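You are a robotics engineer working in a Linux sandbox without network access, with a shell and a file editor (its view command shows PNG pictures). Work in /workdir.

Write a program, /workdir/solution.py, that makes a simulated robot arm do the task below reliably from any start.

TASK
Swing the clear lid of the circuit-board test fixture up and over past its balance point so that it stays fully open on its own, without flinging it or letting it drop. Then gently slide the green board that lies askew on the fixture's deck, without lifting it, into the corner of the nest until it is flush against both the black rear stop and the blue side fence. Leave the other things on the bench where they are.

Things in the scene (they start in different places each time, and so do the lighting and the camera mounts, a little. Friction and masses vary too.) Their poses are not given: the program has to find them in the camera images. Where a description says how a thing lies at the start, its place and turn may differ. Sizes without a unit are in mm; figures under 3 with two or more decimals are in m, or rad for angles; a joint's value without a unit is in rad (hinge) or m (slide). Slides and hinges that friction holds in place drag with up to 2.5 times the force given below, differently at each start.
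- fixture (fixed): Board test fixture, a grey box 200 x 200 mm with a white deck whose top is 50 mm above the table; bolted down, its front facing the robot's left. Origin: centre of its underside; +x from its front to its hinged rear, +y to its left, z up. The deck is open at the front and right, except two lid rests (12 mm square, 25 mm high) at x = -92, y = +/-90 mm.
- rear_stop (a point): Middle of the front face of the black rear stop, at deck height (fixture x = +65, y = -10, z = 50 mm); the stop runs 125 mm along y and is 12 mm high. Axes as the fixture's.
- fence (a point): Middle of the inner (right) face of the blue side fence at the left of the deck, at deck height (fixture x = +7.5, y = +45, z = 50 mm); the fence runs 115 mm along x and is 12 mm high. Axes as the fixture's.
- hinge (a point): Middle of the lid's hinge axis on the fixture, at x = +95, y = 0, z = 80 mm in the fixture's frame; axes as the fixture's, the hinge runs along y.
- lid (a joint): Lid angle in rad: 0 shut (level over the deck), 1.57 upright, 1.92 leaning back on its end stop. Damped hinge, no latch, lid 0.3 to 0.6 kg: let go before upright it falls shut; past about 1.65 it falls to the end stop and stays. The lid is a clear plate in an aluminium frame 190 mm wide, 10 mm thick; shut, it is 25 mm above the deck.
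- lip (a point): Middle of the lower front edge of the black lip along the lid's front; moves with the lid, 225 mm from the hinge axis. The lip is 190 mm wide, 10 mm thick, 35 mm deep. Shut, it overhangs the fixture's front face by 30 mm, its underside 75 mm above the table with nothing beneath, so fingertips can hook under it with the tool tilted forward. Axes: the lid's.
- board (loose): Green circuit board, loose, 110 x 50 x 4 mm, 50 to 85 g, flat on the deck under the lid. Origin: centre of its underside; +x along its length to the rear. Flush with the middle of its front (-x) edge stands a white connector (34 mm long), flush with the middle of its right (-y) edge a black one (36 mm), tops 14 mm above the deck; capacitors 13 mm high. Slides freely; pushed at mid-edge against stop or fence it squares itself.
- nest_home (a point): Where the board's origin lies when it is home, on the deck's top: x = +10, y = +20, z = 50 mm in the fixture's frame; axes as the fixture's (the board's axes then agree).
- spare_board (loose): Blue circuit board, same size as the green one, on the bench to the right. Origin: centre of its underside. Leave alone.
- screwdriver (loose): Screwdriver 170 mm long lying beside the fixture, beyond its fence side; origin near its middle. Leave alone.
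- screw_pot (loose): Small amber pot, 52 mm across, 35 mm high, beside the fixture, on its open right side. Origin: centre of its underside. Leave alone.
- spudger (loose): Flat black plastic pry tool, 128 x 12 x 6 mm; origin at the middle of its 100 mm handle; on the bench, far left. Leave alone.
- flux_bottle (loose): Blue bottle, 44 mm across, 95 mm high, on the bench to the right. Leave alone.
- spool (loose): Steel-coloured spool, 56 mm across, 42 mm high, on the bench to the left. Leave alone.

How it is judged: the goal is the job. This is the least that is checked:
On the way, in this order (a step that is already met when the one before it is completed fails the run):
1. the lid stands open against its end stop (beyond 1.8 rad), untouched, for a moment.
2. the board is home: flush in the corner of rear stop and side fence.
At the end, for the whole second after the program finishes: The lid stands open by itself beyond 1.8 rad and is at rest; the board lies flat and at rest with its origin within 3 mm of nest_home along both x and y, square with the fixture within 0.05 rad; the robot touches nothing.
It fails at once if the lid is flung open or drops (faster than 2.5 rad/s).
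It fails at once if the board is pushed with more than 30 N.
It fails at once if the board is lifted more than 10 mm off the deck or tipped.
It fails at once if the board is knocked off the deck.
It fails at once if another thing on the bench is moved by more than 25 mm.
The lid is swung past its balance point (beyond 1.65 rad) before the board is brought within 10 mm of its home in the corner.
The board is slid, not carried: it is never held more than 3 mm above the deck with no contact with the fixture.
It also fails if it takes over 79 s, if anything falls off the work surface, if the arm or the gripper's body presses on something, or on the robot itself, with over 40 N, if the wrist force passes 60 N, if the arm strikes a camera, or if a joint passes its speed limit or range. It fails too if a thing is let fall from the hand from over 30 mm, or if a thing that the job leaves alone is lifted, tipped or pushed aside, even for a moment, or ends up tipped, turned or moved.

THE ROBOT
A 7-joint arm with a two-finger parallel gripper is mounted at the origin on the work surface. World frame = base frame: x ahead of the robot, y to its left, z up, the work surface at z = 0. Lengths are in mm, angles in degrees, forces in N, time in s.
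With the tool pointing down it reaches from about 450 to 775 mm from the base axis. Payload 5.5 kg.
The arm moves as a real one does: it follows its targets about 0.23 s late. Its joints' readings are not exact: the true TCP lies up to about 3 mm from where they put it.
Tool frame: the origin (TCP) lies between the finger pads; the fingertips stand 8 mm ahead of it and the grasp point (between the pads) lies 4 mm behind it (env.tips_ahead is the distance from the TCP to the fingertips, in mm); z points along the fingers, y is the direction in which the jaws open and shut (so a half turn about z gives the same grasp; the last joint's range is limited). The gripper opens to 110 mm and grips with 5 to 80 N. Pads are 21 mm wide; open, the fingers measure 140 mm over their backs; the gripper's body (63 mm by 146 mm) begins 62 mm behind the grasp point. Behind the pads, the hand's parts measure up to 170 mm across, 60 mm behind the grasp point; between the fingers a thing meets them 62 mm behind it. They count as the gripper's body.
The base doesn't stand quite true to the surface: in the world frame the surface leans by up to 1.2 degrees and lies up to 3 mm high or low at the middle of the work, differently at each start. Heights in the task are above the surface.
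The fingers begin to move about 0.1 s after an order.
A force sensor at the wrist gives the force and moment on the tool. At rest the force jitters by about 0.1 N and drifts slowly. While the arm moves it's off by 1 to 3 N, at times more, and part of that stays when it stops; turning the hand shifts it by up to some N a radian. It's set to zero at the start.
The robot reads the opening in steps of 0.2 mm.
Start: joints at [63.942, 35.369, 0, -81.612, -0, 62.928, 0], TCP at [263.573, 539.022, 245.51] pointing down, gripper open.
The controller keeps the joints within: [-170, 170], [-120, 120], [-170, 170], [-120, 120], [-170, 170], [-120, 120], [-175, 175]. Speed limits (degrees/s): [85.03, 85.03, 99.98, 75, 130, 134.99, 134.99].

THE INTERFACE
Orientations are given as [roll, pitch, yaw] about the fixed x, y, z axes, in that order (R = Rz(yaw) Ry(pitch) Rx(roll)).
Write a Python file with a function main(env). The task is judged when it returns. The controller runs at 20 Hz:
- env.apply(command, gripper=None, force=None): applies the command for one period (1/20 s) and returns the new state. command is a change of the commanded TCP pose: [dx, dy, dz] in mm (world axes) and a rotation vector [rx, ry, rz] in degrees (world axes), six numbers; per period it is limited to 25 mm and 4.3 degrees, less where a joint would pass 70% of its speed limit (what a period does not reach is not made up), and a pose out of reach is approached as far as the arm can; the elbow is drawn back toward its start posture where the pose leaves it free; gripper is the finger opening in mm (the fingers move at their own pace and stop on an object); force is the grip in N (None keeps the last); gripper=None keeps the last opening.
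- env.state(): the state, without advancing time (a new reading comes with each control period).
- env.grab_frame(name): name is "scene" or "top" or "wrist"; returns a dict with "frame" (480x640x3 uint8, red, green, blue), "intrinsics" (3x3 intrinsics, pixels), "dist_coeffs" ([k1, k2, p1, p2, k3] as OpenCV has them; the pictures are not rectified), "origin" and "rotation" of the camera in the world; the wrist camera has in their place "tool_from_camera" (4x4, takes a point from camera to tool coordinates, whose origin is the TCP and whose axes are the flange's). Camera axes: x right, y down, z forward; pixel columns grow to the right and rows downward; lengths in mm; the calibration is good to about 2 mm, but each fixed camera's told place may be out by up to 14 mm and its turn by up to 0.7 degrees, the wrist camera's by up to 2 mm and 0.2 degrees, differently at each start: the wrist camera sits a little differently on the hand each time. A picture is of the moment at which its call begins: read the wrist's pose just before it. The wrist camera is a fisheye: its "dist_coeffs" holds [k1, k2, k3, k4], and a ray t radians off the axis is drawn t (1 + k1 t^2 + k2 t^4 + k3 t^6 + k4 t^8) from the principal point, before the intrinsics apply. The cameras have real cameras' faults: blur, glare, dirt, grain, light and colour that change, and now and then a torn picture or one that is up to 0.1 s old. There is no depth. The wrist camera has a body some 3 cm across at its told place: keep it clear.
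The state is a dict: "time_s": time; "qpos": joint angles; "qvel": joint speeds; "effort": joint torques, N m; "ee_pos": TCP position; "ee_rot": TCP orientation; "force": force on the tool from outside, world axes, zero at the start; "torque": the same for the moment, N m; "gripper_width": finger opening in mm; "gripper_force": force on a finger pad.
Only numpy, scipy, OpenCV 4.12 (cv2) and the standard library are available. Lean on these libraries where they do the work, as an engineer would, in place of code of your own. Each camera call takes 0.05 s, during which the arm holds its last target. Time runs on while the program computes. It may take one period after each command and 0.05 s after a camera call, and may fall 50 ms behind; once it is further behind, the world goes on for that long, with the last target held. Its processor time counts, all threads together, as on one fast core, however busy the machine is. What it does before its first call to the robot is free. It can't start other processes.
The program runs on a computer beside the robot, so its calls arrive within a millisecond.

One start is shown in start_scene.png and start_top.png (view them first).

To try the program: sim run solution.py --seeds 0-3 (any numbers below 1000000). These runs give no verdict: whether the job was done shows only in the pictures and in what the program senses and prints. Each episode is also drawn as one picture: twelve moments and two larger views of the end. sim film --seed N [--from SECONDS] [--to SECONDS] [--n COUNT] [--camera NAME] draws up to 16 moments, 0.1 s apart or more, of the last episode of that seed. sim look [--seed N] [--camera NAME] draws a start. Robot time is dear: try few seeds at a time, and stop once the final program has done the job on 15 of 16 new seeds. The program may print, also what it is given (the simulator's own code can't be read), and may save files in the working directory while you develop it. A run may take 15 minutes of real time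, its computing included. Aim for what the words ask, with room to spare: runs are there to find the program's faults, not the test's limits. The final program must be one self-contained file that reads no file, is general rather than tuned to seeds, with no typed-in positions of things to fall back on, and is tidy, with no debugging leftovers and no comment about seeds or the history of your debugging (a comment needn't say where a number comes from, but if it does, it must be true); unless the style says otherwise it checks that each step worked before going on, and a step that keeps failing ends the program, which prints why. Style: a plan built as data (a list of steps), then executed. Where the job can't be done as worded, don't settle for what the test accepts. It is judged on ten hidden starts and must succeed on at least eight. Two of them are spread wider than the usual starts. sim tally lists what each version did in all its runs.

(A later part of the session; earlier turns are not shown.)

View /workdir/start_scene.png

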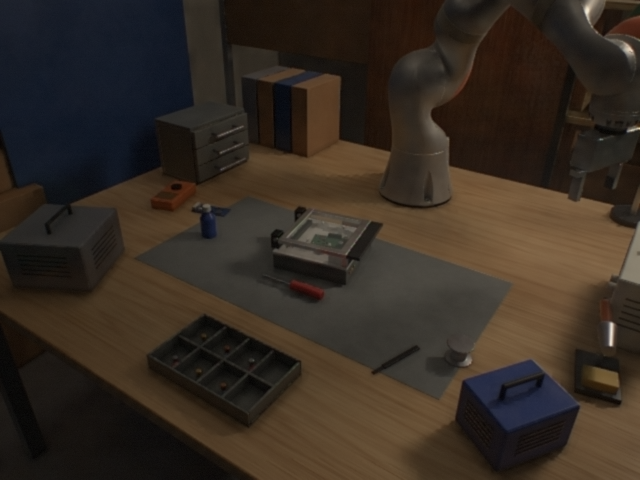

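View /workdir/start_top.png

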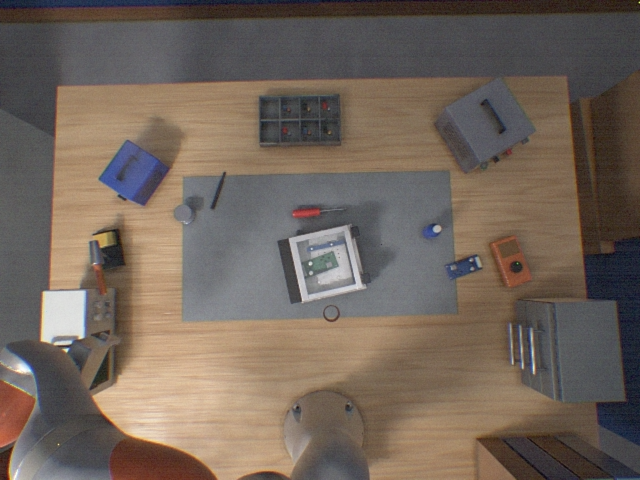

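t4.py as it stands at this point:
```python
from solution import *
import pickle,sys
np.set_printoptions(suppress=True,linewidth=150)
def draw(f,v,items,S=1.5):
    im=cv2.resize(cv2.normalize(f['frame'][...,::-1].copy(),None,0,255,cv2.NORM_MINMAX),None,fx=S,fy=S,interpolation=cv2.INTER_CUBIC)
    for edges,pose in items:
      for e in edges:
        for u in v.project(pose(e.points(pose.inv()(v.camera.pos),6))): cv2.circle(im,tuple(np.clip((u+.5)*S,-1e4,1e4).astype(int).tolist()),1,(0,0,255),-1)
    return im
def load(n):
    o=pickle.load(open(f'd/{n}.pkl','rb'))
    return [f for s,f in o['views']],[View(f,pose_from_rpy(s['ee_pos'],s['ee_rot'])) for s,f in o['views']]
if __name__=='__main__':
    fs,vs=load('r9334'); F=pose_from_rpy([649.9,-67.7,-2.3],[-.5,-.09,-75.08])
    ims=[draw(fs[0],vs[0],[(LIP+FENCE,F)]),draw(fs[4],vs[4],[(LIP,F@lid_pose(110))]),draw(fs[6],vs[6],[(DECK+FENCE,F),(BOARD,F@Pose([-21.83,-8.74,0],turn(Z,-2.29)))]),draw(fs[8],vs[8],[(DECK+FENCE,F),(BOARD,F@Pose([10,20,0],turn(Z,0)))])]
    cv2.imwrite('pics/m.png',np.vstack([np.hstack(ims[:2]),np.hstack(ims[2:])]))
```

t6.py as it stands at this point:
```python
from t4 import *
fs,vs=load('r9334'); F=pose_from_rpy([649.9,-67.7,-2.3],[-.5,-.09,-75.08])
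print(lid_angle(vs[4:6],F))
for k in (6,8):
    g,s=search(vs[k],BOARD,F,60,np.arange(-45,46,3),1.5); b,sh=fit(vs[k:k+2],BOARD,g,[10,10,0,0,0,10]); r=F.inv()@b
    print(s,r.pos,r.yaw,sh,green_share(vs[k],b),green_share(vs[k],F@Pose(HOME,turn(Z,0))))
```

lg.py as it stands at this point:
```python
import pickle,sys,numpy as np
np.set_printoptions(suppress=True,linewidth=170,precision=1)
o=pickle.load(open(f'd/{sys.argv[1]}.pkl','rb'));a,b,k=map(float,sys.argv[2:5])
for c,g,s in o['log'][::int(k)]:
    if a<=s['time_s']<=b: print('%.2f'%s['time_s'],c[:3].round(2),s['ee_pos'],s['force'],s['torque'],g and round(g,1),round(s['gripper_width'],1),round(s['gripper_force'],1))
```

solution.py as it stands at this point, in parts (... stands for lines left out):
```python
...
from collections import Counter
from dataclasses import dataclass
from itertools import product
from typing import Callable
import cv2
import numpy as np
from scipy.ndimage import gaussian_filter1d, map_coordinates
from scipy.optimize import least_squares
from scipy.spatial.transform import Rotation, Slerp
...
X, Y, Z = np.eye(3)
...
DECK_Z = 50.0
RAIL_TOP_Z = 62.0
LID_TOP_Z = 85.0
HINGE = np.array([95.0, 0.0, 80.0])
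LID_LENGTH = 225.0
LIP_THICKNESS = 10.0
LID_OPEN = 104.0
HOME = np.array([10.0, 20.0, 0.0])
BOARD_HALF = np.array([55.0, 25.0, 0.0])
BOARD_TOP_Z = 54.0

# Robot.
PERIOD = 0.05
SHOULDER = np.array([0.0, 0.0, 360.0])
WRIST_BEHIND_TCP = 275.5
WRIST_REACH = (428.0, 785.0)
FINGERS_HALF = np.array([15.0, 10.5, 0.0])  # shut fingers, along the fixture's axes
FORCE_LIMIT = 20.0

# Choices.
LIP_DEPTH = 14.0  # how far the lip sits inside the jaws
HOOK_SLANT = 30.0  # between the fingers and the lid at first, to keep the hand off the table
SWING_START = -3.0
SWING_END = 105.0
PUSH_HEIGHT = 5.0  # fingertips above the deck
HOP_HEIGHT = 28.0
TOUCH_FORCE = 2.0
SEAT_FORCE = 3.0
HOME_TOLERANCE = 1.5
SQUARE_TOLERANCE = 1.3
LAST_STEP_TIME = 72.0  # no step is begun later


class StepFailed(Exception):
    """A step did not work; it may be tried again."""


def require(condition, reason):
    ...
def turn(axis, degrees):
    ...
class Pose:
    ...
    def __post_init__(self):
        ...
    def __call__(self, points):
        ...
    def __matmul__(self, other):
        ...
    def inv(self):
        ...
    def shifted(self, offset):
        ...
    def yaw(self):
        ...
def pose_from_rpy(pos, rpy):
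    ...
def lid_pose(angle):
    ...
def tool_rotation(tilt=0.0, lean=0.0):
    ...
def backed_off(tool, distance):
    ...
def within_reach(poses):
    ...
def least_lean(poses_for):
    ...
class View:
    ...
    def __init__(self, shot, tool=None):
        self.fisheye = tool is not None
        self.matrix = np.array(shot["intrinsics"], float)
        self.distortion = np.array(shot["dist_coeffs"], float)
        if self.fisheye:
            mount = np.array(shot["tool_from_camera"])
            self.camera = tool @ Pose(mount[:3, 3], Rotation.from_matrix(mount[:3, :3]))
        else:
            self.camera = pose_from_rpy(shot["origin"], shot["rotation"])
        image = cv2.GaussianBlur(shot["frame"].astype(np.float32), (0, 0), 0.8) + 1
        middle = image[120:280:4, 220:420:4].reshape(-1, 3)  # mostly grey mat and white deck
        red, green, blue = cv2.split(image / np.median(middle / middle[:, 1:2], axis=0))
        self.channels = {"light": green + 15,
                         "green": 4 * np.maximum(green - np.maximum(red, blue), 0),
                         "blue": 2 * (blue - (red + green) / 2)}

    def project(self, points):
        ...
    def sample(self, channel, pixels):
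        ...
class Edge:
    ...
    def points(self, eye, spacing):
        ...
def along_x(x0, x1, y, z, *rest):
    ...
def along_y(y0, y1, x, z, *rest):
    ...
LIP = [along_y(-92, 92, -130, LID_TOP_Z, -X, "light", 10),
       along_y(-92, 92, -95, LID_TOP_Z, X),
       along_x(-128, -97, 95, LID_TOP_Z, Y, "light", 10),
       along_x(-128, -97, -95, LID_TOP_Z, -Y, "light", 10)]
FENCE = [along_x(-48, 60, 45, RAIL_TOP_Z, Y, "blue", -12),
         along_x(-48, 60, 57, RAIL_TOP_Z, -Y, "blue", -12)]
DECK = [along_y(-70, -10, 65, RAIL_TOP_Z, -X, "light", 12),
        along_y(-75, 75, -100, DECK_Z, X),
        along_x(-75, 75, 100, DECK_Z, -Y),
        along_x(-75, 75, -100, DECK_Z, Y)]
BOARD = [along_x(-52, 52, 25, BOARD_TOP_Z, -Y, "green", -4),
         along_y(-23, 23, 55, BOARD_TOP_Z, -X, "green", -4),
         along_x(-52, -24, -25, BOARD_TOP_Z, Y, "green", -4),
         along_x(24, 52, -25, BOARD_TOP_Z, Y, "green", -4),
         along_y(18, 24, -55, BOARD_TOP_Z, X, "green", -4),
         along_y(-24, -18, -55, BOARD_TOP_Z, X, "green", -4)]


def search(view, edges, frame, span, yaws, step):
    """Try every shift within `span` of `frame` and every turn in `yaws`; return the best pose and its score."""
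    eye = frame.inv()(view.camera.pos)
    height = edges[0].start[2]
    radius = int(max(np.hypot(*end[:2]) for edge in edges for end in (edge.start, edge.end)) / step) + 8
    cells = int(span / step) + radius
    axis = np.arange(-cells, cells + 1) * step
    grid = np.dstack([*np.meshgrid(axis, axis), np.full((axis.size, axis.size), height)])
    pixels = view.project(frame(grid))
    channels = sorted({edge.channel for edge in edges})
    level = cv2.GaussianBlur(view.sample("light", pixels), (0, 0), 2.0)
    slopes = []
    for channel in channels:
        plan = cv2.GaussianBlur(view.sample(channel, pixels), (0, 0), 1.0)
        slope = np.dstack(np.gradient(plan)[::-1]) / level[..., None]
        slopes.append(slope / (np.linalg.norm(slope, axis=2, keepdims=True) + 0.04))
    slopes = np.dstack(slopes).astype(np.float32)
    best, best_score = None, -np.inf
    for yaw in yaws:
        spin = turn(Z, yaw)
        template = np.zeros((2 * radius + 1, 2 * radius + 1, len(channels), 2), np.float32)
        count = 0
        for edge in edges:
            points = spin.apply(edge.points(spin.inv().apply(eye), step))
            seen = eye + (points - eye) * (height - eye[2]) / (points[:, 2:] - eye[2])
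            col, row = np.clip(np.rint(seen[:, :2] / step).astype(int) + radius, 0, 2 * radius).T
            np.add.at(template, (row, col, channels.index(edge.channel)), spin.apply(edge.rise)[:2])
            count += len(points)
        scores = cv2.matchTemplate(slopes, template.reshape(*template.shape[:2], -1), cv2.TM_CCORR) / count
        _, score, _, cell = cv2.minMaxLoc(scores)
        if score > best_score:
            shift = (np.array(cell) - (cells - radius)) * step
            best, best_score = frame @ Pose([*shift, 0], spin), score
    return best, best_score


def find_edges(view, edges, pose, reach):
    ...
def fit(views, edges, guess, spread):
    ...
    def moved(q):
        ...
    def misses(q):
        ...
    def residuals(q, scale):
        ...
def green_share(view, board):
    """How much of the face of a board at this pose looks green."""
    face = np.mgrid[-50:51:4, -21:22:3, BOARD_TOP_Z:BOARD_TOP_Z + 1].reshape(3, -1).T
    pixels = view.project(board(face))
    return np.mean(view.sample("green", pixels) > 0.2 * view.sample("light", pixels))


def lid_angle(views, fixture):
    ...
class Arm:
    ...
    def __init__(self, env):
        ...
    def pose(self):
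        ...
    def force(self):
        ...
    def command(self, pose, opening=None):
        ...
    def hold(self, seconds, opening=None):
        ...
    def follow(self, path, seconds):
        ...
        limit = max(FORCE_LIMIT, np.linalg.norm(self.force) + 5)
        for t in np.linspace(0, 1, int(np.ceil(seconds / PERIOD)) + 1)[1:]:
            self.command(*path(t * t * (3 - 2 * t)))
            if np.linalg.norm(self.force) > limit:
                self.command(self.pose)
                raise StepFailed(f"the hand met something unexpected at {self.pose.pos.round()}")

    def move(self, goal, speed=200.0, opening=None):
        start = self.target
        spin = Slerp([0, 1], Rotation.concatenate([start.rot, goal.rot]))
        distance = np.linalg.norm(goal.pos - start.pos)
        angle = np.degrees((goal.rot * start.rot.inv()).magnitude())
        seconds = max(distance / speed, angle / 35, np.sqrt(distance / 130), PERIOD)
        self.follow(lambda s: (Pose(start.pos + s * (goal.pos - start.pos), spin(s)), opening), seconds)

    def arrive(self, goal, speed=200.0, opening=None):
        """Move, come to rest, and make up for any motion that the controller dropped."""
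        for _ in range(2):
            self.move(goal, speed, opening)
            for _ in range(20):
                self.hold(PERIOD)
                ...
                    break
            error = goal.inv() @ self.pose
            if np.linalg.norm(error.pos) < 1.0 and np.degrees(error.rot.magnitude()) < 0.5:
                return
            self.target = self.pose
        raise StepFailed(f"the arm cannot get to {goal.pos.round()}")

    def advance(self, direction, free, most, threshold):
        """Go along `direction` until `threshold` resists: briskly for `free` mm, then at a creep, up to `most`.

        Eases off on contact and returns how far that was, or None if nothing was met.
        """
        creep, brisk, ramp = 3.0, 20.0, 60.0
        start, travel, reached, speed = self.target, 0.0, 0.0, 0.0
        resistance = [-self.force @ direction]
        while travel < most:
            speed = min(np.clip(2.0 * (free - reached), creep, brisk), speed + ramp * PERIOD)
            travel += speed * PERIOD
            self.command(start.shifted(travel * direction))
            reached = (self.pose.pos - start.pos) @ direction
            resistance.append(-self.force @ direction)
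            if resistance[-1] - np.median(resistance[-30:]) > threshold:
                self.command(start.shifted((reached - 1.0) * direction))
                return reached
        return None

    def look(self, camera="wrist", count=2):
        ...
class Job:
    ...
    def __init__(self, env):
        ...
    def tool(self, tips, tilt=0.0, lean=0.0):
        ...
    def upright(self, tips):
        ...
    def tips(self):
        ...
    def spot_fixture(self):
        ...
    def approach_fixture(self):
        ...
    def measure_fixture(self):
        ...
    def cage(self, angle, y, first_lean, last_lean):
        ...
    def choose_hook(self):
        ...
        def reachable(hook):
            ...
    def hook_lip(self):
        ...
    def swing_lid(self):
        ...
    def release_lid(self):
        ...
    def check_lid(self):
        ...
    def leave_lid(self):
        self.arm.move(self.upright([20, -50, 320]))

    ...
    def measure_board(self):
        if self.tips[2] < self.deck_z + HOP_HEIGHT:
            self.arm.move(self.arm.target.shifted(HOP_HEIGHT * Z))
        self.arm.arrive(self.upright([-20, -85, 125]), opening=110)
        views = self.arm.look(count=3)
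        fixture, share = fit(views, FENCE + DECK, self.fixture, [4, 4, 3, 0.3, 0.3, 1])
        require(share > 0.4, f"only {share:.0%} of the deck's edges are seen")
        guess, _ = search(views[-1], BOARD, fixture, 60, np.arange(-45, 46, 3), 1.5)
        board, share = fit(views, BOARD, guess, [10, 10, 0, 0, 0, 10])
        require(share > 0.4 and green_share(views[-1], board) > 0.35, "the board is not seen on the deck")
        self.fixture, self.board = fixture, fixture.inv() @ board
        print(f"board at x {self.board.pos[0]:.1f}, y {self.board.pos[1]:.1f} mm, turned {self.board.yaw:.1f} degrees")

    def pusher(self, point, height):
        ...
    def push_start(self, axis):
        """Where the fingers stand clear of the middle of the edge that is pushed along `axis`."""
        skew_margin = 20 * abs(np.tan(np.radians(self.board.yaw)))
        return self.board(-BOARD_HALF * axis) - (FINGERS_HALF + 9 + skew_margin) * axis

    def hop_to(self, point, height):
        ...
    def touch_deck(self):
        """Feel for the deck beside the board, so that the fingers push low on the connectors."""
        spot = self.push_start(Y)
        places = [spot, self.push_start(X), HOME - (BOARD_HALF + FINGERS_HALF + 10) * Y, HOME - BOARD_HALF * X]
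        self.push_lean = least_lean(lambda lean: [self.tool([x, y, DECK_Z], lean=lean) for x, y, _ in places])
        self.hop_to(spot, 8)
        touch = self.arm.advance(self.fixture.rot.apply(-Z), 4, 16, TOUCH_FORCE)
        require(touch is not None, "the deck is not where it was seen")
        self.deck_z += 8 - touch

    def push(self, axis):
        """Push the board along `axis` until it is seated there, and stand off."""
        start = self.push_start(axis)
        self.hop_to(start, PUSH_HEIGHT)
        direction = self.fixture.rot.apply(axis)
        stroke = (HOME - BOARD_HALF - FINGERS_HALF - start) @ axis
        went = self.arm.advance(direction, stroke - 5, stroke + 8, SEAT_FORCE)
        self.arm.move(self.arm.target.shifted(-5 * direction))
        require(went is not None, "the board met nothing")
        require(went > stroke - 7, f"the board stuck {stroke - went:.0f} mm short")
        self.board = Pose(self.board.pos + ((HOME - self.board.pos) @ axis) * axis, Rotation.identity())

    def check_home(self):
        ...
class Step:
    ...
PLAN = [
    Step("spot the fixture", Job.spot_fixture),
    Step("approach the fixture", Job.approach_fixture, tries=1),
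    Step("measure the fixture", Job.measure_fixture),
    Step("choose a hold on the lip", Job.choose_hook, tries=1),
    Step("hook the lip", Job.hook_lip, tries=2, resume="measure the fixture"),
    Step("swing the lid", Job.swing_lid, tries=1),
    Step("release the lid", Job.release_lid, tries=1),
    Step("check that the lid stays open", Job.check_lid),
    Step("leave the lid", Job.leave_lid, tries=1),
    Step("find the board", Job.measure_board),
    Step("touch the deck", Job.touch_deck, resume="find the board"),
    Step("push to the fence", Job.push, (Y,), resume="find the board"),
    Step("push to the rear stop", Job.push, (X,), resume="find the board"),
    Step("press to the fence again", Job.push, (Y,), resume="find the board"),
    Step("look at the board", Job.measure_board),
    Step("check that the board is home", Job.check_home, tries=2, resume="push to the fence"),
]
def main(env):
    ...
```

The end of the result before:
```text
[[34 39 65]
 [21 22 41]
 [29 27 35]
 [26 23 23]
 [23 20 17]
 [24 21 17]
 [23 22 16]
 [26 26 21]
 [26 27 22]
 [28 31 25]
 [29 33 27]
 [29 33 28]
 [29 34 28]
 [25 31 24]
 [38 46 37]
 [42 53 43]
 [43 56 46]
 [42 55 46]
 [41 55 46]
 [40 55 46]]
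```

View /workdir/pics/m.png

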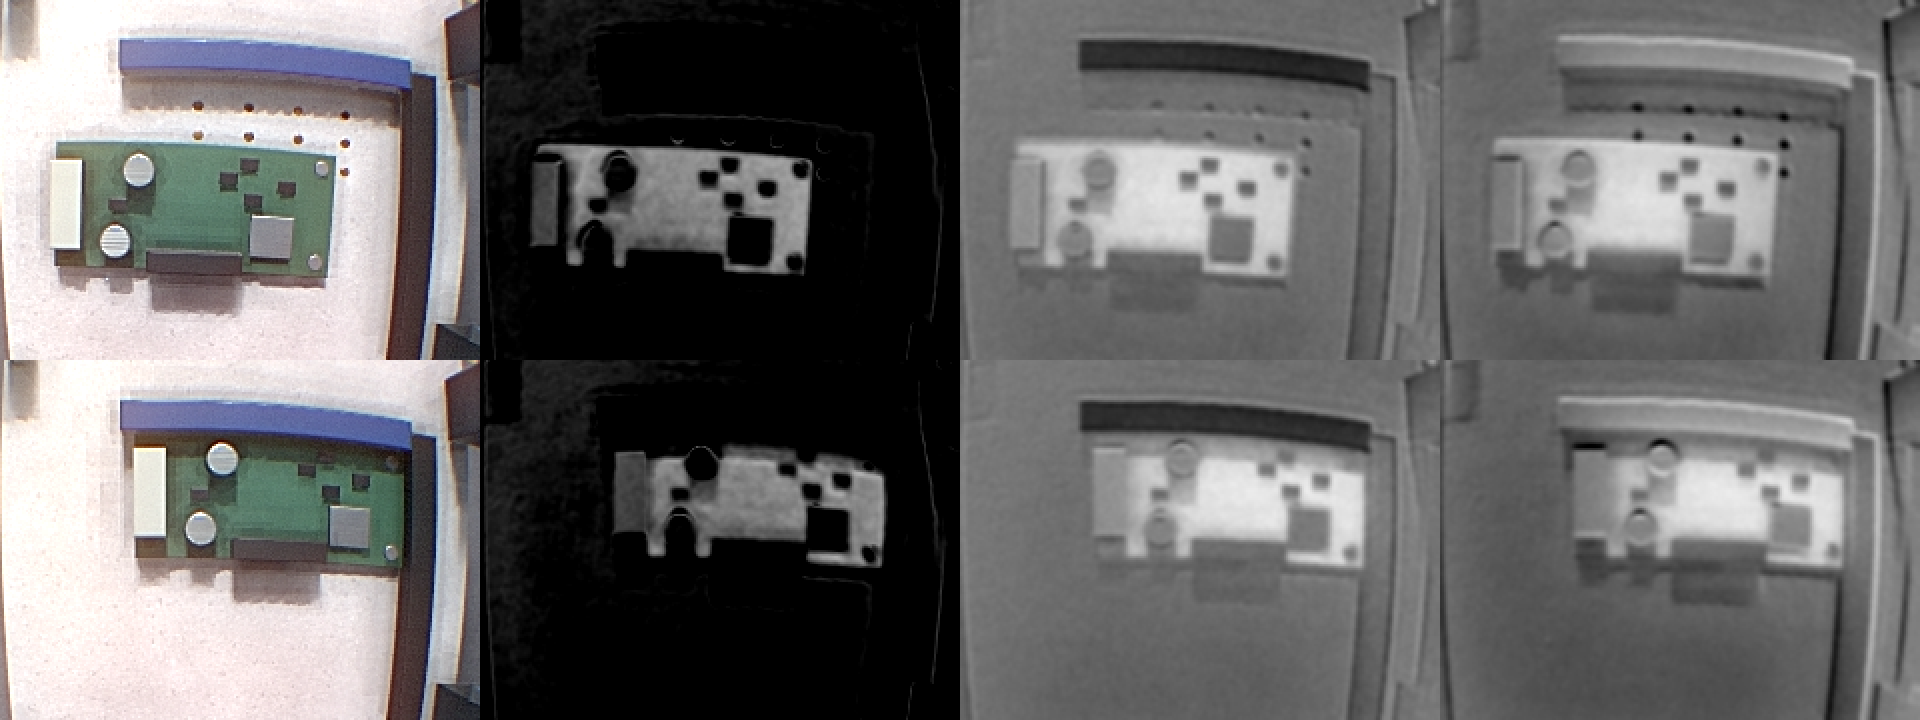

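```bash
cd /workdir; cat > t8.py <<'E'
from t4 import *
fs,vs=load('r9334'); F=pose_from_rpy([649.85,-67.7,-2.3],[-.55,-.05,-75.07]); rows=[]
for k,B in ((6,Pose([-21.83,-8.74,0],turn(Z,-2.29))),(8,Pose(HOME,turn(Z,0)))):
  row=[]
  for z in (55,63.5):
    S=7;X_,Y_=np.meshgrid(np.arange(-65,65,1/S),-np.arange(-35,35,1/S))
    u=vs[k].project((F@B)(np.dstack([X_,Y_,np.full(X_.shape,z)]))).astype(np.float32)
    im=cv2.remap(np.clip((fs[k]['frame'].astype(float)+fs[k+1]['frame'])*.9,0,255).astype(np.uint8)[...,::-1].copy(),u,None,cv2.INTER_CUBIC)
    for x in range(-60,61,5):
        for y in range(-30,31,5): cv2.circle(im,((x+65)*S,(35-y)*S),2 if x%10==0 and y%10==0 else 1,(0,255,255) if x==0 or y==0 else (0,0,255),-1)
    row.append(im)
  rows.append(np.hstack(row))
cv2.imwrite('pics/m.png',np.vstack(rows))
E
python3 t8.py
```

View /workdir/pics/m.png

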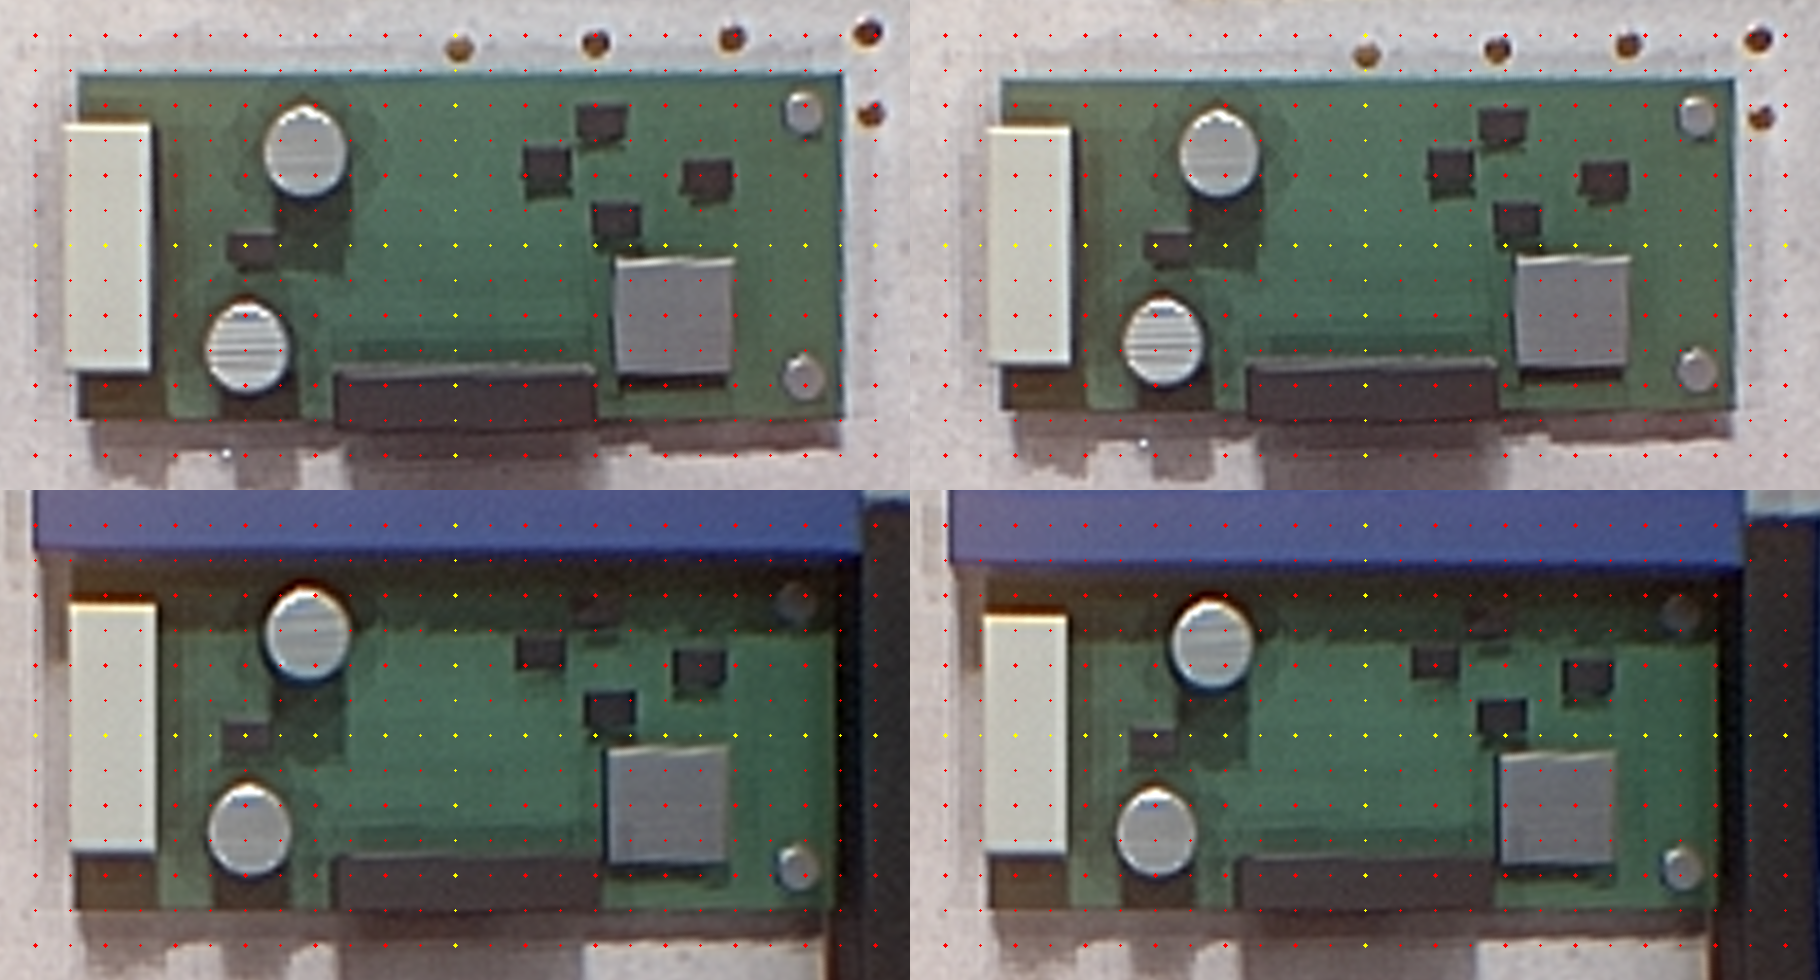

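```bash
cd /workdir; python3 - <<'E'
s=open('solution.py').read()
a=s.index("BOARD = ["); b=s.index("def search")
s=s[:a]+'''BOARD = [
    # Outline, by colour and by brightness, since shadows hide either in places.
    *[edge for channel, sign in (("green", -1), ("light", 1)) for edge in (
        along_x(-52, 52, 25, BOARD_TOP_Z, sign * Y, channel, sign * 4),
        along_y(-23, 23, 55, BOARD_TOP_Z, sign * X, channel, sign * 4),
        along_x(-52, -22, -25, BOARD_TOP_Z, -sign * Y, channel, sign * 4),
        along_x(22, 52, -25, BOARD_TOP_Z, -sign * Y, channel, sign * 4))],
    # White connector.
    along_y(-16, 16, -43, CONNECTOR_TOP_Z, -X),
    along_x(-53, -44, 17, CONNECTOR_TOP_Z, -Y),
    along_x(-53, -44, -17, CONNECTOR_TOP_Z, Y),
    # Black connector.
    along_x(-16, 16, -17, CONNECTOR_TOP_Z, Y, "green", 10),
    # Large chip.
    along_x(23, 37, -2, CHIP_TOP_Z, Y, "green"),
    along_x(23, 37, -18, CHIP_TOP_Z, -Y, "green"),
    along_y(-17, -3, 22, CHIP_TOP_Z, -X, "green"),
    along_y(-17, -3, 38, CHIP_TOP_Z, X, "green"),
]


'''+s[b:]
s=s.replace("BOARD_TOP_Z = 54.0\n","BOARD_TOP_Z = 54.0\nCHIP_TOP_Z = 56.0\nCONNECTOR_TOP_Z = 64.0\n")
s=s.replace('''"green": 4 * np.maximum(green - np.maximum(red, blue), 0),''','''"green": 3 * np.maximum(green - (red + blue) / 2, 0),''')
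s=s.replace('''> 0.2 * view.sample''','''> 0.15 * view.sample''')
s=s.replace("speed=200.0","speed=150.0").replace("angle / 35, np","angle / 30, np").replace("self.arm.move(self.upright([20, -50, 320]))","self.arm.arrive(self.upright([20, -50, 320]), speed=110)")
s=s.replace("self.arm.arrive(self.upright([-20, -85, 125]), opening=110)","self.arm.arrive(self.upright([-20, -85, 125]), speed=110, opening=110)")
s=s.replace("require(share > 0.4 and green_share(views[-1], board) > 0.35","require(share > 0.35 and green_share(views[-1], board) > 0.3")
open('solution.py','w').write(s)
E
python3 t6.py; cat solution.py harness.txt > dev.py; sim run dev.py --seeds 2,18,22,32 2>&1
```

```text
(np.float64(110.5), np.float64(0.6482641696929932))
0.6220887303352356 [-21.09006633  -9.15234338   0.        ] -2.4107738861771906 0.7972222222222223 0.7128205128205128 0.2692307692307692
0.540908694267273 [10.12415034 20.04984681 -0.        ] 0.03358577213245632 0.3972222222222222 0.6820512820512821 0.6820512820512821
seed 2: ran (51.68 s, 0.92 s of it while the program computed)
  peaks (forces smoothed over 0.04 s; joint_speed as a share of its limit): {'wrist_N': 11.82, 'joint_speed': 0.47}
  printed:
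      search [516. -69.   0.] -105.0 0.69
      search [503.8 -76.1   0. ] -105.0 0.74
      fit 6 [503.2 -74.   -3.5] [  -0.02   -0.35 -104.58] 0.92
      hook (0, 0, 0)
      lid [111.5    0.84]
    lid open at 111.5 degrees
      fit 6 [503.9 -73.1  -2.4] [  -0.28   -0.16 -104.49] 0.99
      search [503.3 -57.5  -2.4] -116.5 0.7
      fit 16 [504.  -56.8  -2.4] [  -0.24   -0.21 -115.84] 0.94
      green 0.69
    board at x -15.8, y -4.0 mm, turned -11.3 degrees
      adv past free 3.9 t 32.5
      adv past free 3.2 t 36.4
      adv past free 4.8 t 42.9
      adv past free 3.6 t 48.0
      fit 6 [503.8 -73.1  -2.5] [  -0.49    0.04 -104.54] 0.99
      search [519.6 -89.6  -2.7] -104.5 0.53
      fit 16 [520.3 -88.1  -2.7] [  -0.49    0.04 -103.99] 0.64
      green 0.59
    board at x 10.3, y 19.8 mm, turned 0.6 degrees
    Done: the lid is open and the board is home.
    d/r0282.pkl
    q [ -38.   13.  -22. -117.  -27.   29.  -26.] [ 64.  72.   7. -66.  17.  90.  50.]
    Fmax per 4s [2.5, 2.1, 1.8, 3.3, 1.5, 2.2, 1.8, 1.3, 13.8, 8.6, 4.7, 8.6, 6.8]
seed 18: ran (51.31 s, 0.91 s of it while the program computed)
  peaks (forces smoothed over 0.04 s; joint_speed as a share of its limit): {'wrist_N': 10.44, 'joint_speed': 0.39}
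  printed:
      search [570.  90.   0.] -105.0 0.7
      search [567.9  82.3   0. ] -105.0 0.77
      fit 6 [567.3  82.8   1.7] [  -0.13   -0.16 -104.97] 0.84
      hook (-55, 6, 6)
      lid [111.     0.59]
    lid open at 111.0 degrees
      fit 6 [568.7  83.5   2.8] [  -0.09    0.05 -104.89] 0.95
      search [563.7  94.1   2.8] -101.9 0.63
      fit 16 [564.2  95.2   2.8] [  -0.09    0.05 -103.07] 0.82
      green 0.57
    board at x -10.2, y -7.3 mm, turned 1.8 degrees
      adv past free 5.7 t 32.8
      adv past free 2.7 t 36.5
      adv past free 4.9 t 42.8
      adv past free 3.0 t 47.6
      fit 6 [568.7  83.4   2.8] [  -0.1    0.2 -104.9] 0.98
      search [584.4  66.8   2.7] -104.9 0.59
      fit 16 [584.3  68.7   2.7] [  -0.1     0.2  -105.11] 0.56
      green 0.58
    board at x 10.3, y 18.9 mm, turned -0.2 degrees
    Done: the lid is open and the board is home.
    d/r2372.pkl
    q [ -17.   10.  -20. -108.  -24.   36.  -12.] [ 64.  81.   5. -42.  21. 106.  51.]
    Fmax per 4s [3.2, 1.7, 3.4, 4.0, 2.5, 2.2, 1.9, 1.6, 11.8, 7.7, 4.8, 5.7, 1.6]
seed 22: ran (50.68 s, 0.93 s of it while the program computed)
  peaks (forces smoothed over 0.04 s; joint_speed as a share of its limit): {'wrist_N': 15.05, 'joint_speed': 0.52}
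  printed:
      search [ 513. -198.    0.] -84.0 0.73
      search [ 516.8 -195.6    0. ] -85.5 0.75
      fit 6 [ 518.5 -194.1   -3.2] [  0.    -0.43 -85.07] 0.96
      hook (0, 0, 0)
      lid [110.     0.66]
    lid open at 110.0 degrees
      fit 6 [ 517.8 -194.1   -1.2] [ -0.14  -0.35 -85.15] 0.93
      search [ 517.8 -176.    -1.3] -76.2 0.69
      fit 16 [ 517.1 -175.4   -1.3] [ -0.19  -0.33 -76.76] 0.88
      green 0.7
    board at x -18.7, y 0.9 mm, turned 8.4 degrees
      adv past free 3.4 t 32.2
      adv past free 3.0 t 35.7
      adv past free 3.9 t 42.0
      adv past free 3.2 t 47.0
      fit 6 [ 517.8 -194.1   -1.1] [ -0.29  -0.3  -85.18] 0.99
      search [ 539.8 -204.3   -1.2] -85.2 0.63
      fit 16 [ 539.  -202.3   -1.2] [ -0.3   -0.29 -84.56] 0.56
      green 0.72
    board at x 9.9, y 20.4 mm, turned 0.6 degrees
    Done: the lid is open and the board is home.
    d/r0501.pkl
    q [ -41.   20.  -31. -116.  -43.   33.  -44.] [ 64.  66.   5. -54.  11.  92.  53.]
    Fmax per 4s [3.2, 2.0, 1.9, 3.9, 2.2, 1.6, 2.2, 1.7, 17.7, 1.5, 5.1, 8.4, 2.1]
seed 32: ran (49.96 s, 0.86 s of it while the program computed)
  peaks (forces smoothed over 0.04 s; joint_speed as a share of its limit): {'wrist_N': 12.09, 'joint_speed': 0.45}
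  printed:
      search [525. 114.   0.] -96.0 0.69
      search [526.5  89.7   0. ] -96.0 0.8
      fit 6 [526.   90.9  -0.6] [  0.18  -0.12 -96.83] 0.84
      hook (0, 0, 0)
      lid [110.5   0.9]
    lid open at 110.5 degrees
      fit 6 [527.1  90.8   1.3] [ -0.08  -0.04 -96.72] 0.99
      search [528.9 105.7   1.2] -93.7 0.74
      fit 16 [528.7 105.7   1.2] [ -0.09  -0.03 -92.46] 0.83
      green 0.75
    board at x -15.0, y -0.2 mm, turned 4.3 degrees
      adv past free 5.1 t 32.2
      adv past free 1.6 t 35.2
      adv past free 4.9 t 41.7
      adv past free 2.0 t 46.3
      fit 6 [527.1  90.8   1.2] [ -0.26   0.06 -96.69] 0.99
      search [545.   76.6   1.1] -96.7 0.7
      fit 16 [544.9  78.4   1.1] [ -0.26   0.06 -96.68] 0.69
      green 0.74
    board at x 10.2, y 19.2 mm, turned 0.0 degrees
    Done: the lid is open and the board is home.
    d/r5199.pkl
    q [ -20.   16.  -20. -112.  -24.   32.  -17.] [ 64.  80.   7. -45.  18. 104.  48.]
    Fmax per 4s [2.5, 1.9, 3.6, 3.5, 1.2, 1.8, 1.7, 1.0, 14.2, 1.6, 5.2, 9.0]
seed 2 drawn, picture: /workdir/pics/film_9_2.png
seed 18 drawn, picture: /workdir/pics/film_9_18.png
seed 22 drawn, picture: /workdir/pics/film_9_22.png
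seed 32 drawn, picture: /workdir/pics/film_9_32.png
4 run
```

View /workdir/pics/film_9_18.png

```bash
cd /workdir; cat > t9.py <<'E'
from t4 import *
rows=[]
for n in sys.argv[1:]:
    fs,vs=load(n); v=vs[-1]
    F,_=search(v,FENCE+DECK,Pose([*v.camera.pos[:2],0],turn(Z,Pose(v.camera.pos,v.camera.rot).yaw)),70,np.arange(-4,5,1),1.5)
    F,_=fit(vs[-3:],FENCE+DECK,F,[4,4,3,.5,.5,1])
    S=4.5;X_,Y_=np.meshgrid(np.arange(-60,80,1/S),-np.arange(-60,15,1/S))
    u=v.project(F(np.dstack([X_,Y_,np.full(X_.shape,54)]))).astype(np.float32)
    m=np.mean([f['frame'] for f in fs[-3:]],0); im=cv2.remap(m[...,::-1].astype(np.float32),u,None,cv2.INTER_CUBIC)
    im=(255*np.clip(im/np.percentile(im,99),0,1)**.7).astype(np.uint8)
    for x in np.linspace(-45,65,12):
        for y in (-5,45): cv2.circle(im,(int((x+60)*S),int((60-y)*S)),1,(0,0,255),-1)
    for y in np.linspace(-5,45,6):
        for x in (-45,65): cv2.circle(im,(int((x+60)*S),int((60-y)*S)),1,(0,0,255),-1)
    cv2.putText(im,n,(5,20),0,.6,(0,255,255)); rows.append(im)
while len(rows)%3: rows.append(rows[0]*0)
cv2.imwrite('pics/m.png',np.vstack([np.hstack(rows[i:i+3]) for i in range(0,len(rows),3)]))
E
python3 t9.py r9334 r0282 r2372 r0501 r5199; python3 lg.py r0501 31.7 32.6 1 | cut -c1-100
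```

View /workdir/pics/m.png

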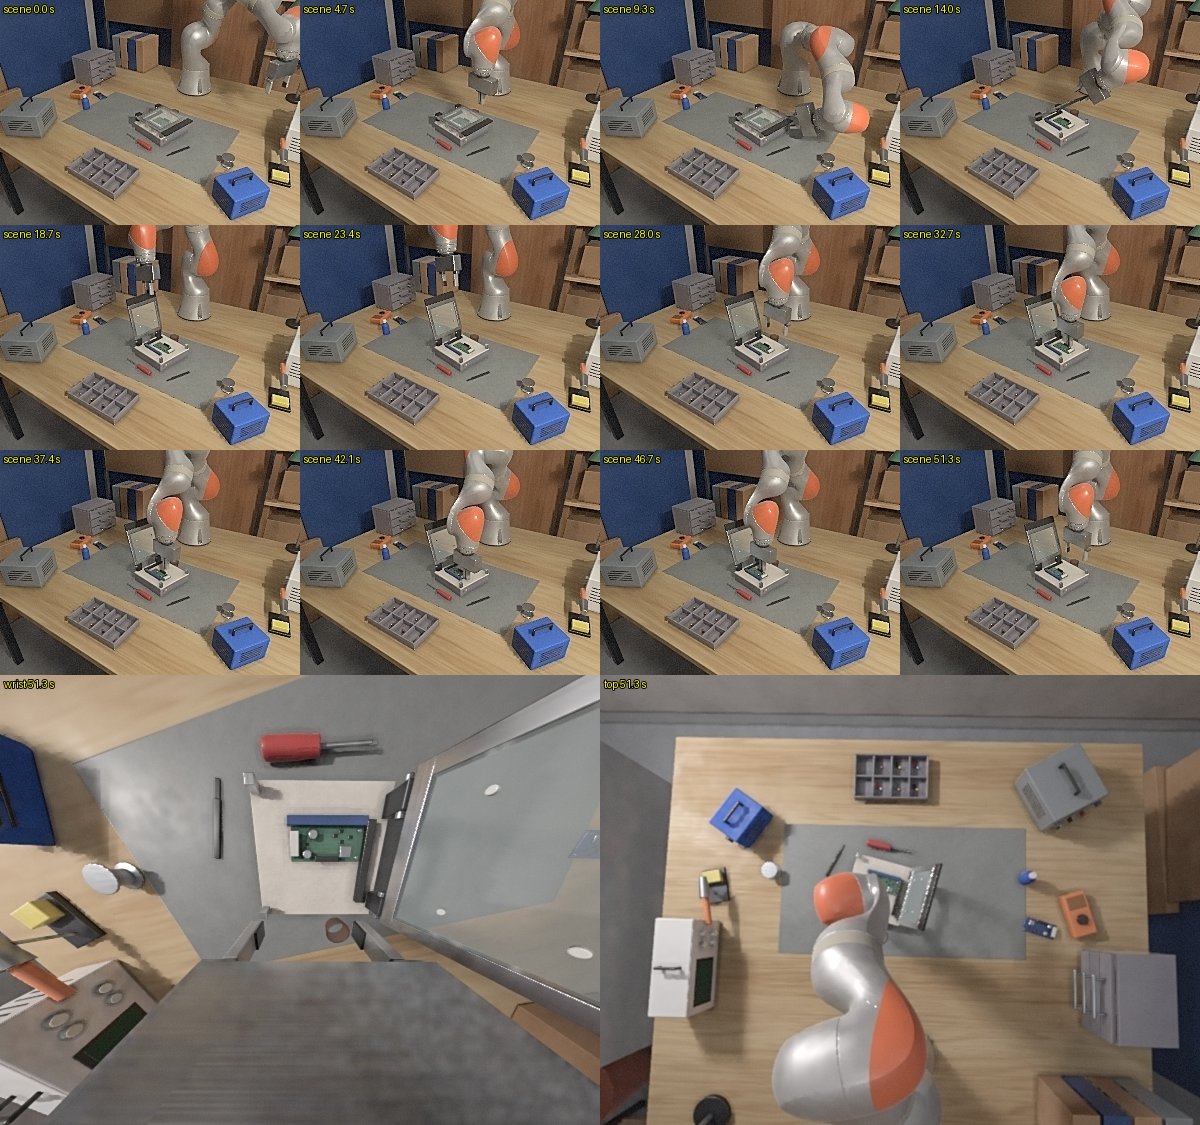

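```text
31.73 [-0.  -0.  -0.1] [ 470.5 -182.6   58.8] [-0.1  0.   0.2] [ 0. -0. -0.] None 0.4 0.0
31.78 [-0.  -0.  -0.1] [ 470.5 -182.6   58.6] [-0.3  0.1  0.2] [ 0. -0. -0.] None 0.4 0.0
31.83 [-0.  -0.  -0.1] [ 470.5 -182.6   58.5] [0.  0.  0.2] [ 0. -0. -0.] None 0.4 0.0
31.88 [-0.  -0.  -0.1] [ 470.5 -182.6   58.3] [-0.1  0.1  0.1] [ 0. -0. -0.] None 0.4 0.0
31.93 [-0.  -0.  -0.1] [ 470.5 -182.6   58.2] [-0.2 -0.1 -0. ] [ 0. -0. -0.] None 0.4 0.0
31.98 [-0.  -0.  -0.1] [ 470.5 -182.6   58. ] [-0.1 -0.1  0. ] [ 0. -0. -0.] None 0.4 0.0
32.03 [-0.  -0.  -0.1] [ 470.5 -182.6   57.9] [-0.2 -0.1  0.1] [-0. -0. -0.] None 0.4 0.0
32.08 [-0.  -0.  -0.1] [ 470.5 -182.7   57.7] [-0.2  0.1  0.1] [ 0. -0. -0.] None 0.4 0.0
32.13 [-0.  -0.  -0.1] [ 470.5 -182.7   57.6] [-0.1 -0.   0.1] [ 0. -0. -0.] None 0.4 0.0
32.18 [-0.  -0.  -0.1] [ 470.5 -182.6   57.5] [-2.3  0.8 10.5] [ 0.2  0.5 -0. ] None 0.4 5.1
32.23 [0.  0.  1.7] [ 470.5 -182.6   57.5] [-3.9  1.3 17.2] [ 0.4  0.8 -0. ] None 0.4 8.5
32.28 [0.  0.  0.6] [ 470.5 -182.7   57.5] [-2.8  0.9 10.2] [ 0.3  0.6 -0. ] None 0.4 5.0
32.33 [0.  0.  1.4] [ 470.5 -182.6   57.6] [-0.2 -0.1 -0.2] [ 0. -0. -0.] None 0.4 0.0
32.38 [0.  0.  1.4] [ 470.5 -182.7   58. ] [ 0.  -0.2 -0.2] [ 0. -0.  0.] None 0.4 0.0
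32.43 [0.  0.  0.6] [ 470.5 -182.6   58.7] [-0.1 -0.1 -0.2] [ 0. -0. -0.] None 0.4 0.0
32.48 [0. 0. 0.] [ 470.6 -182.6   59.5] [-0.4 -0.2  0.2] [ 0. -0. -0.] None 0.4 0.0
32.53 [0. 0. 0.] [ 470.6 -182.6   60.3] [-0.2  0.2  0.5] [ 0. -0. -0.] None 0.4 0.0
32.58 [0. 0. 0.] [ 470.6 -182.7   61. ] [-0.2 -0.1  0.4] [ 0. -0. -0.] None 0.4 0.0
```

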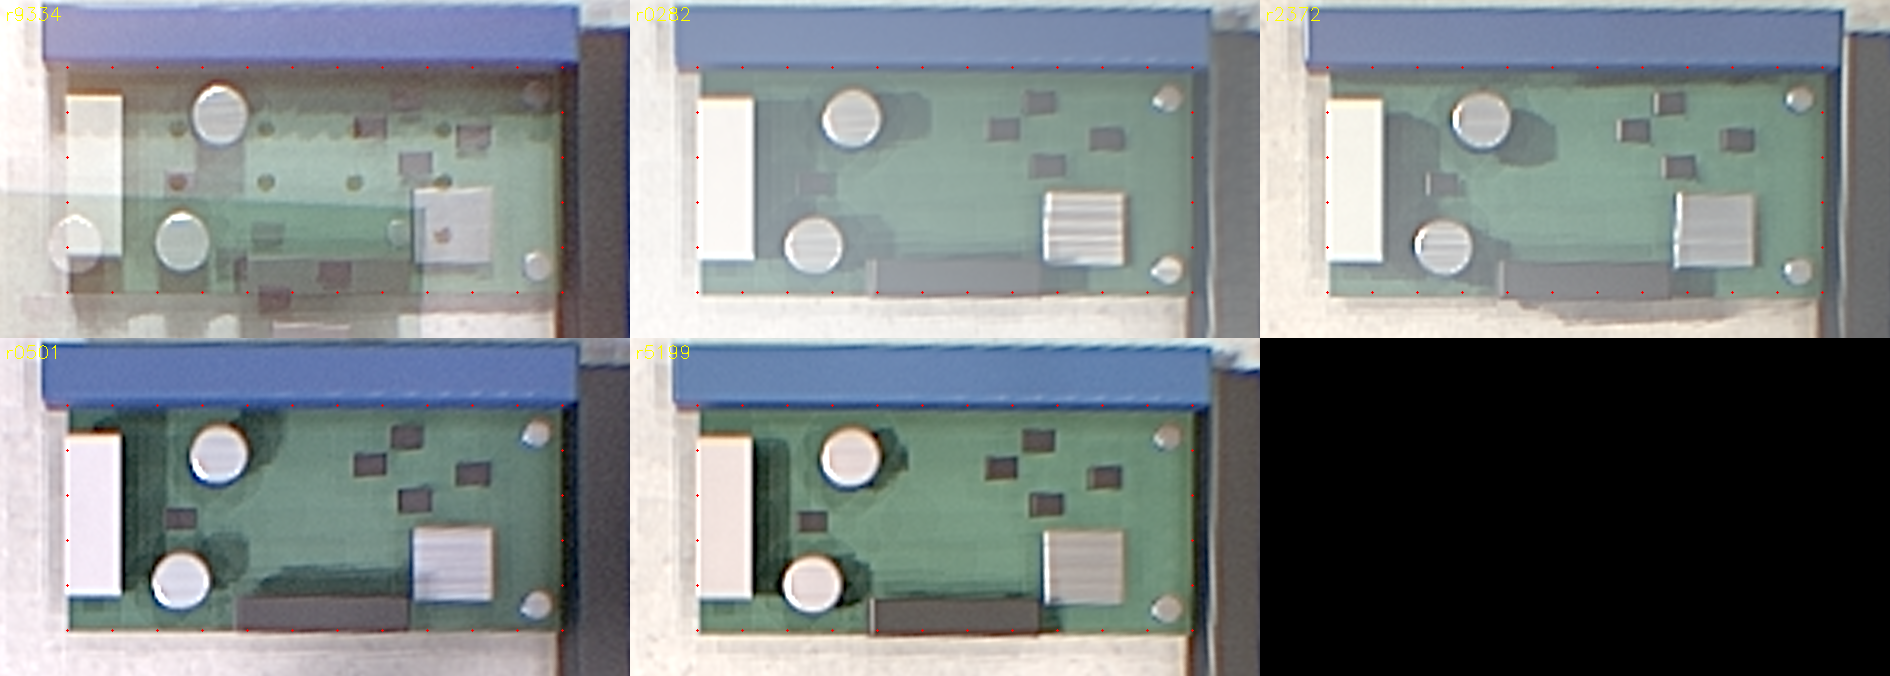

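```bash
cd /workdir; python3 - <<'E'
s=open('solution.py').read()
def rep(a,b):
    global s
    assert s.count(a)==1,a
    s=s.replace(a,b)
rep("def advance(self, direction, free, most, threshold):","def advance(self, direction, free, most, creep, threshold):")
rep("briskly for `free` mm, then at a creep, up to `most`.","briskly for `free` mm, then at `creep`, up to `most`.")
rep("creep, brisk, ramp = 3.0, 20.0, 60.0","brisk, ramp = 20.0, 60.0")
rep("4, 16, TOUCH_FORCE)","4.5, 14, TOUCH_SPEED, TOUCH_FORCE)")
rep("require(touch is not None,","require(touch is not None and touch > 2.5,")
rep("stroke + 8, SEAT_FORCE)","stroke + 8, SEAT_SPEED, SEAT_FORCE)")
rep("TOUCH_FORCE = 2.0\nSEAT_FORCE = 3.0\n","TOUCH_SPEED, TOUCH_FORCE = 1.5, 2.0\nSEAT_SPEED, SEAT_FORCE = 3.0, 3.0\n")
rep("HOME_TOLERANCE = 1.5\nSQUARE_TOLERANCE = 1.3\nLAST_STEP_TIME = 72.0","HOME_TOLERANCE = 1.8\nSQUARE_TOLERANCE = 1.5\nLAST_STEP_TIME = 70.0")
rep("(FINGERS_HALF + 9 + skew_margin)","(FINGERS_HALF + 12 + skew_margin)")
rep("HOME - (BOARD_HALF + FINGERS_HALF + 10) * Y","HOME - (BOARD_HALF + FINGERS_HALF + 12) * Y")
rep("        self.board = Pose(self.board.pos + ((HOME - self.board.pos) @ axis) * axis, Rotation.identity())","        # The board has squared itself about the point where it was pushed.\n        self.board = Pose(start + ((HOME - start) @ axis) * axis, Rotation.identity())")
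rep("share > 0.35 and green_share(views[-1], board) > 0.3","share > 0.25 and green_share(views[-1], board) > 0.35")
open('solution.py','w').write(s)
h=open('harness.txt').read().replace("def _a(s,d,free,most,th):","def _a(s,d,free,most,c,th):").replace("_adv(s,d,free,most,th)","_adv(s,d,free,most,c,th)")
h=h.replace("_hk=Job","""_hop=Job.hop_to
def _hp(j,p,h):
    _hop(j,p,h); j.arm.look(count=1)
Job.hop_to=_hp
_hk=Job""")
open('harness.txt','w').write(h)
E
cat solution.py harness.txt > dev.py; sim run dev.py --seeds 13,25,37,39 2>&1 | grep -v search
```

```text
seed 13: ran (52.18 s, 0.88 s of it while the program computed)
  peaks (forces smoothed over 0.04 s; joint_speed as a share of its limit): {'wrist_N': 7.1, 'joint_speed': 0.4}
  printed:
      fit 6 [639.8 -20.6  -1.9] [ -0.27  -0.27 -98.53] 0.92
      hook (-55, 0, 0)
      lid [111.     1.03]
    lid open at 111.0 degrees
      fit 6 [639.7 -20.2  -0.8] [ -0.59  -0.16 -98.7 ] 0.87
      fit 16 [643.2   4.2  -0.8] [  -0.54   -0.29 -111.32] 0.89
      green 0.71
    board at x -24.7, y -0.2 mm, turned -12.6 degrees
      adv past free 4.2 t 33.3
      adv past free 1.8 t 36.6
      adv past free 3.9 t 43.8
      adv past free 2.2 t 48.5
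      fit 6 [639.7 -20.2  -0.8] [ -0.85  -0.06 -98.7 ] 0.99
      fit 16 [657.4 -33.2  -1.1] [ -0.85  -0.06 -98.74] 0.59
      green 0.71
    board at x 10.2, y 19.5 mm, turned -0.0 degrees
    Done: the lid is open and the board is home.
    d/r7869.pkl
    q [-28.  30. -23. -93. -27.  43. -19.] [ 64.  80.   6. -45.  15.  98.  42.]
    Fmax per 4s [3.6, 2.6, 3.8, 4.8, 2.6, 2.1, 2.0, 1.7, 4.6, 6.0, 5.7, 2.2, 7.5]
seed 25: ran (52.69 s, 0.89 s of it while the program computed)
  peaks (forces smoothed over 0.04 s; joint_speed as a share of its limit): {'wrist_N': 5.33, 'joint_speed': 0.41}
  printed:
      fit 6 [ 456.9 -118.7   -0.6] [ -0.29  -0.23 -95.  ] 0.85
      hook (0, 0, 0)
      lid [110.     1.06]
    lid open at 110.0 degrees
      fit 6 [ 457.3 -118.8    1.9] [ -0.72  -0.26 -95.05] 0.92
      fit 16 [446.4 -91.7   1.9] [ -0.75  -0.17 -87.88] 0.86
      green 0.74
    board at x -26.0, y -13.3 mm, turned 7.2 degrees
      adv past free 2.6 t 33.0
      adv past free 1.8 t 37.0
      adv past free 5.6 t 44.3
      adv past free 2.1 t 49.0
      fit 6 [ 457.1 -118.8    1.7] [ -0.92  -0.25 -95.02] 0.99
      fit 16 [ 475.1 -130.4    1.4] [ -0.92  -0.27 -96.05] 0.57
      green 0.75
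    board at x 10.0, y 18.9 mm, turned -1.0 degrees
    Done: the lid is open and the board is home.
    d/r9201.pkl
    q [ -42.    9.  -25. -117.  -34.   34.  -39.] [ 64.  64.   6. -82.  15.  80.  55.]
    Fmax per 4s [3.6, 2.0, 2.9, 4.1, 2.4, 1.4, 1.6, 1.7, 5.7, 6.1, 0.9, 6.1, 5.7]
seed 37: ran (51.93 s, 0.92 s of it while the program computed)
  peaks (forces smoothed over 0.04 s; joint_speed as a share of its limit): {'wrist_N': 7.46, 'joint_speed': 0.45}
  printed:
      fit 6 [527.5   7.   -6.6] [  0.05  -0.47 -83.51] 0.89
      hook (0, 0, 0)
      lid [109.5    0.92]
    lid open at 109.5 degrees
      fit 6 [527.2   6.   -3.1] [  0.03  -0.56 -83.64] 0.8
      fit 16 [516.7  26.   -3.3] [  0.14  -0.54 -94.7 ] 0.79
      green 0.71
    board at x -21.0, y -8.3 mm, turned -11.1 degrees
      adv past free 2.2 t 32.0
      adv past free 2.8 t 36.1
      adv past free 4.5 t 43.1
      adv past free 3.2 t 48.2
      fit 6 [527.3   5.9  -3. ] [  0.01  -0.61 -83.66] 0.97
      fit 16 [548.5  -1.6  -2.9] [  0.01  -0.61 -83.57] 0.68
      green 0.71
    board at x 9.8, y 20.2 mm, turned 0.1 degrees
    Done: the lid is open and the board is home.
    d/r9903.pkl
    q [ -26.   16.  -24. -115.  -32.   29.  -33.] [ 64.  69.   5. -76.  14.  80.  49.]
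    Fmax per 4s [3.7, 2.1, 3.9, 5.0, 1.8, 1.8, 2.2, 8.8, 3.2, 6.9, 6.1, 2.1, 7.5]
seed 39: ran (51.03 s, 0.88 s of it while the program computed)
  peaks (forces smoothed over 0.04 s; joint_speed as a share of its limit): {'wrist_N': 7.03, 'joint_speed': 0.4}
  printed:
      fit 6 [662.  -43.4   1.5] [  0.24  -0.18 -97.1 ] 0.96
      hook (-55, 0, 0)
      lid [111.5    0.97]
    lid open at 111.5 degrees
      fit 6 [662.6 -42.2   1.2] [  0.1    0.04 -97.  ] 0.99
      fit 16 [661.4 -25.8   1.2] [   0.09    0.05 -103.96] 0.95
      green 0.74
    board at x -16.1, y -3.2 mm, turned -7.0 degrees
      adv past free 3.3 t 32.9
      adv past free 0.9 t 36.1
      adv past free 4.8 t 43.0
      adv past free 1.1 t 47.4
      fit 6 [662.5 -42.2   1.1] [ -0.02   0.28 -97.04] 0.99
      fit 16 [680.4 -55.1   1.1] [ -0.02   0.28 -97.03] 0.7
      green 0.74
    board at x 10.6, y 19.3 mm, turned 0.0 degrees
    Done: the lid is open and the board is home.
    d/r0955.pkl
    q [-29.  32. -24. -90. -28.  45. -21.] [ 64.  80.   6. -46.  14.  95.  41.]
    Fmax per 4s [3.3, 1.9, 3.6, 4.2, 1.6, 1.8, 1.5, 1.7, 5.8, 7.2, 5.5, 7.5, 1.5]
seed 13 drawn, picture: /workdir/pics/film_13_13.png
seed 25 drawn, picture: /workdir/pics/film_13_25.png
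seed 37 drawn, picture: /workdir/pics/film_13_37.png
seed 39 drawn, picture: /workdir/pics/film_13_39.png
4 run
```

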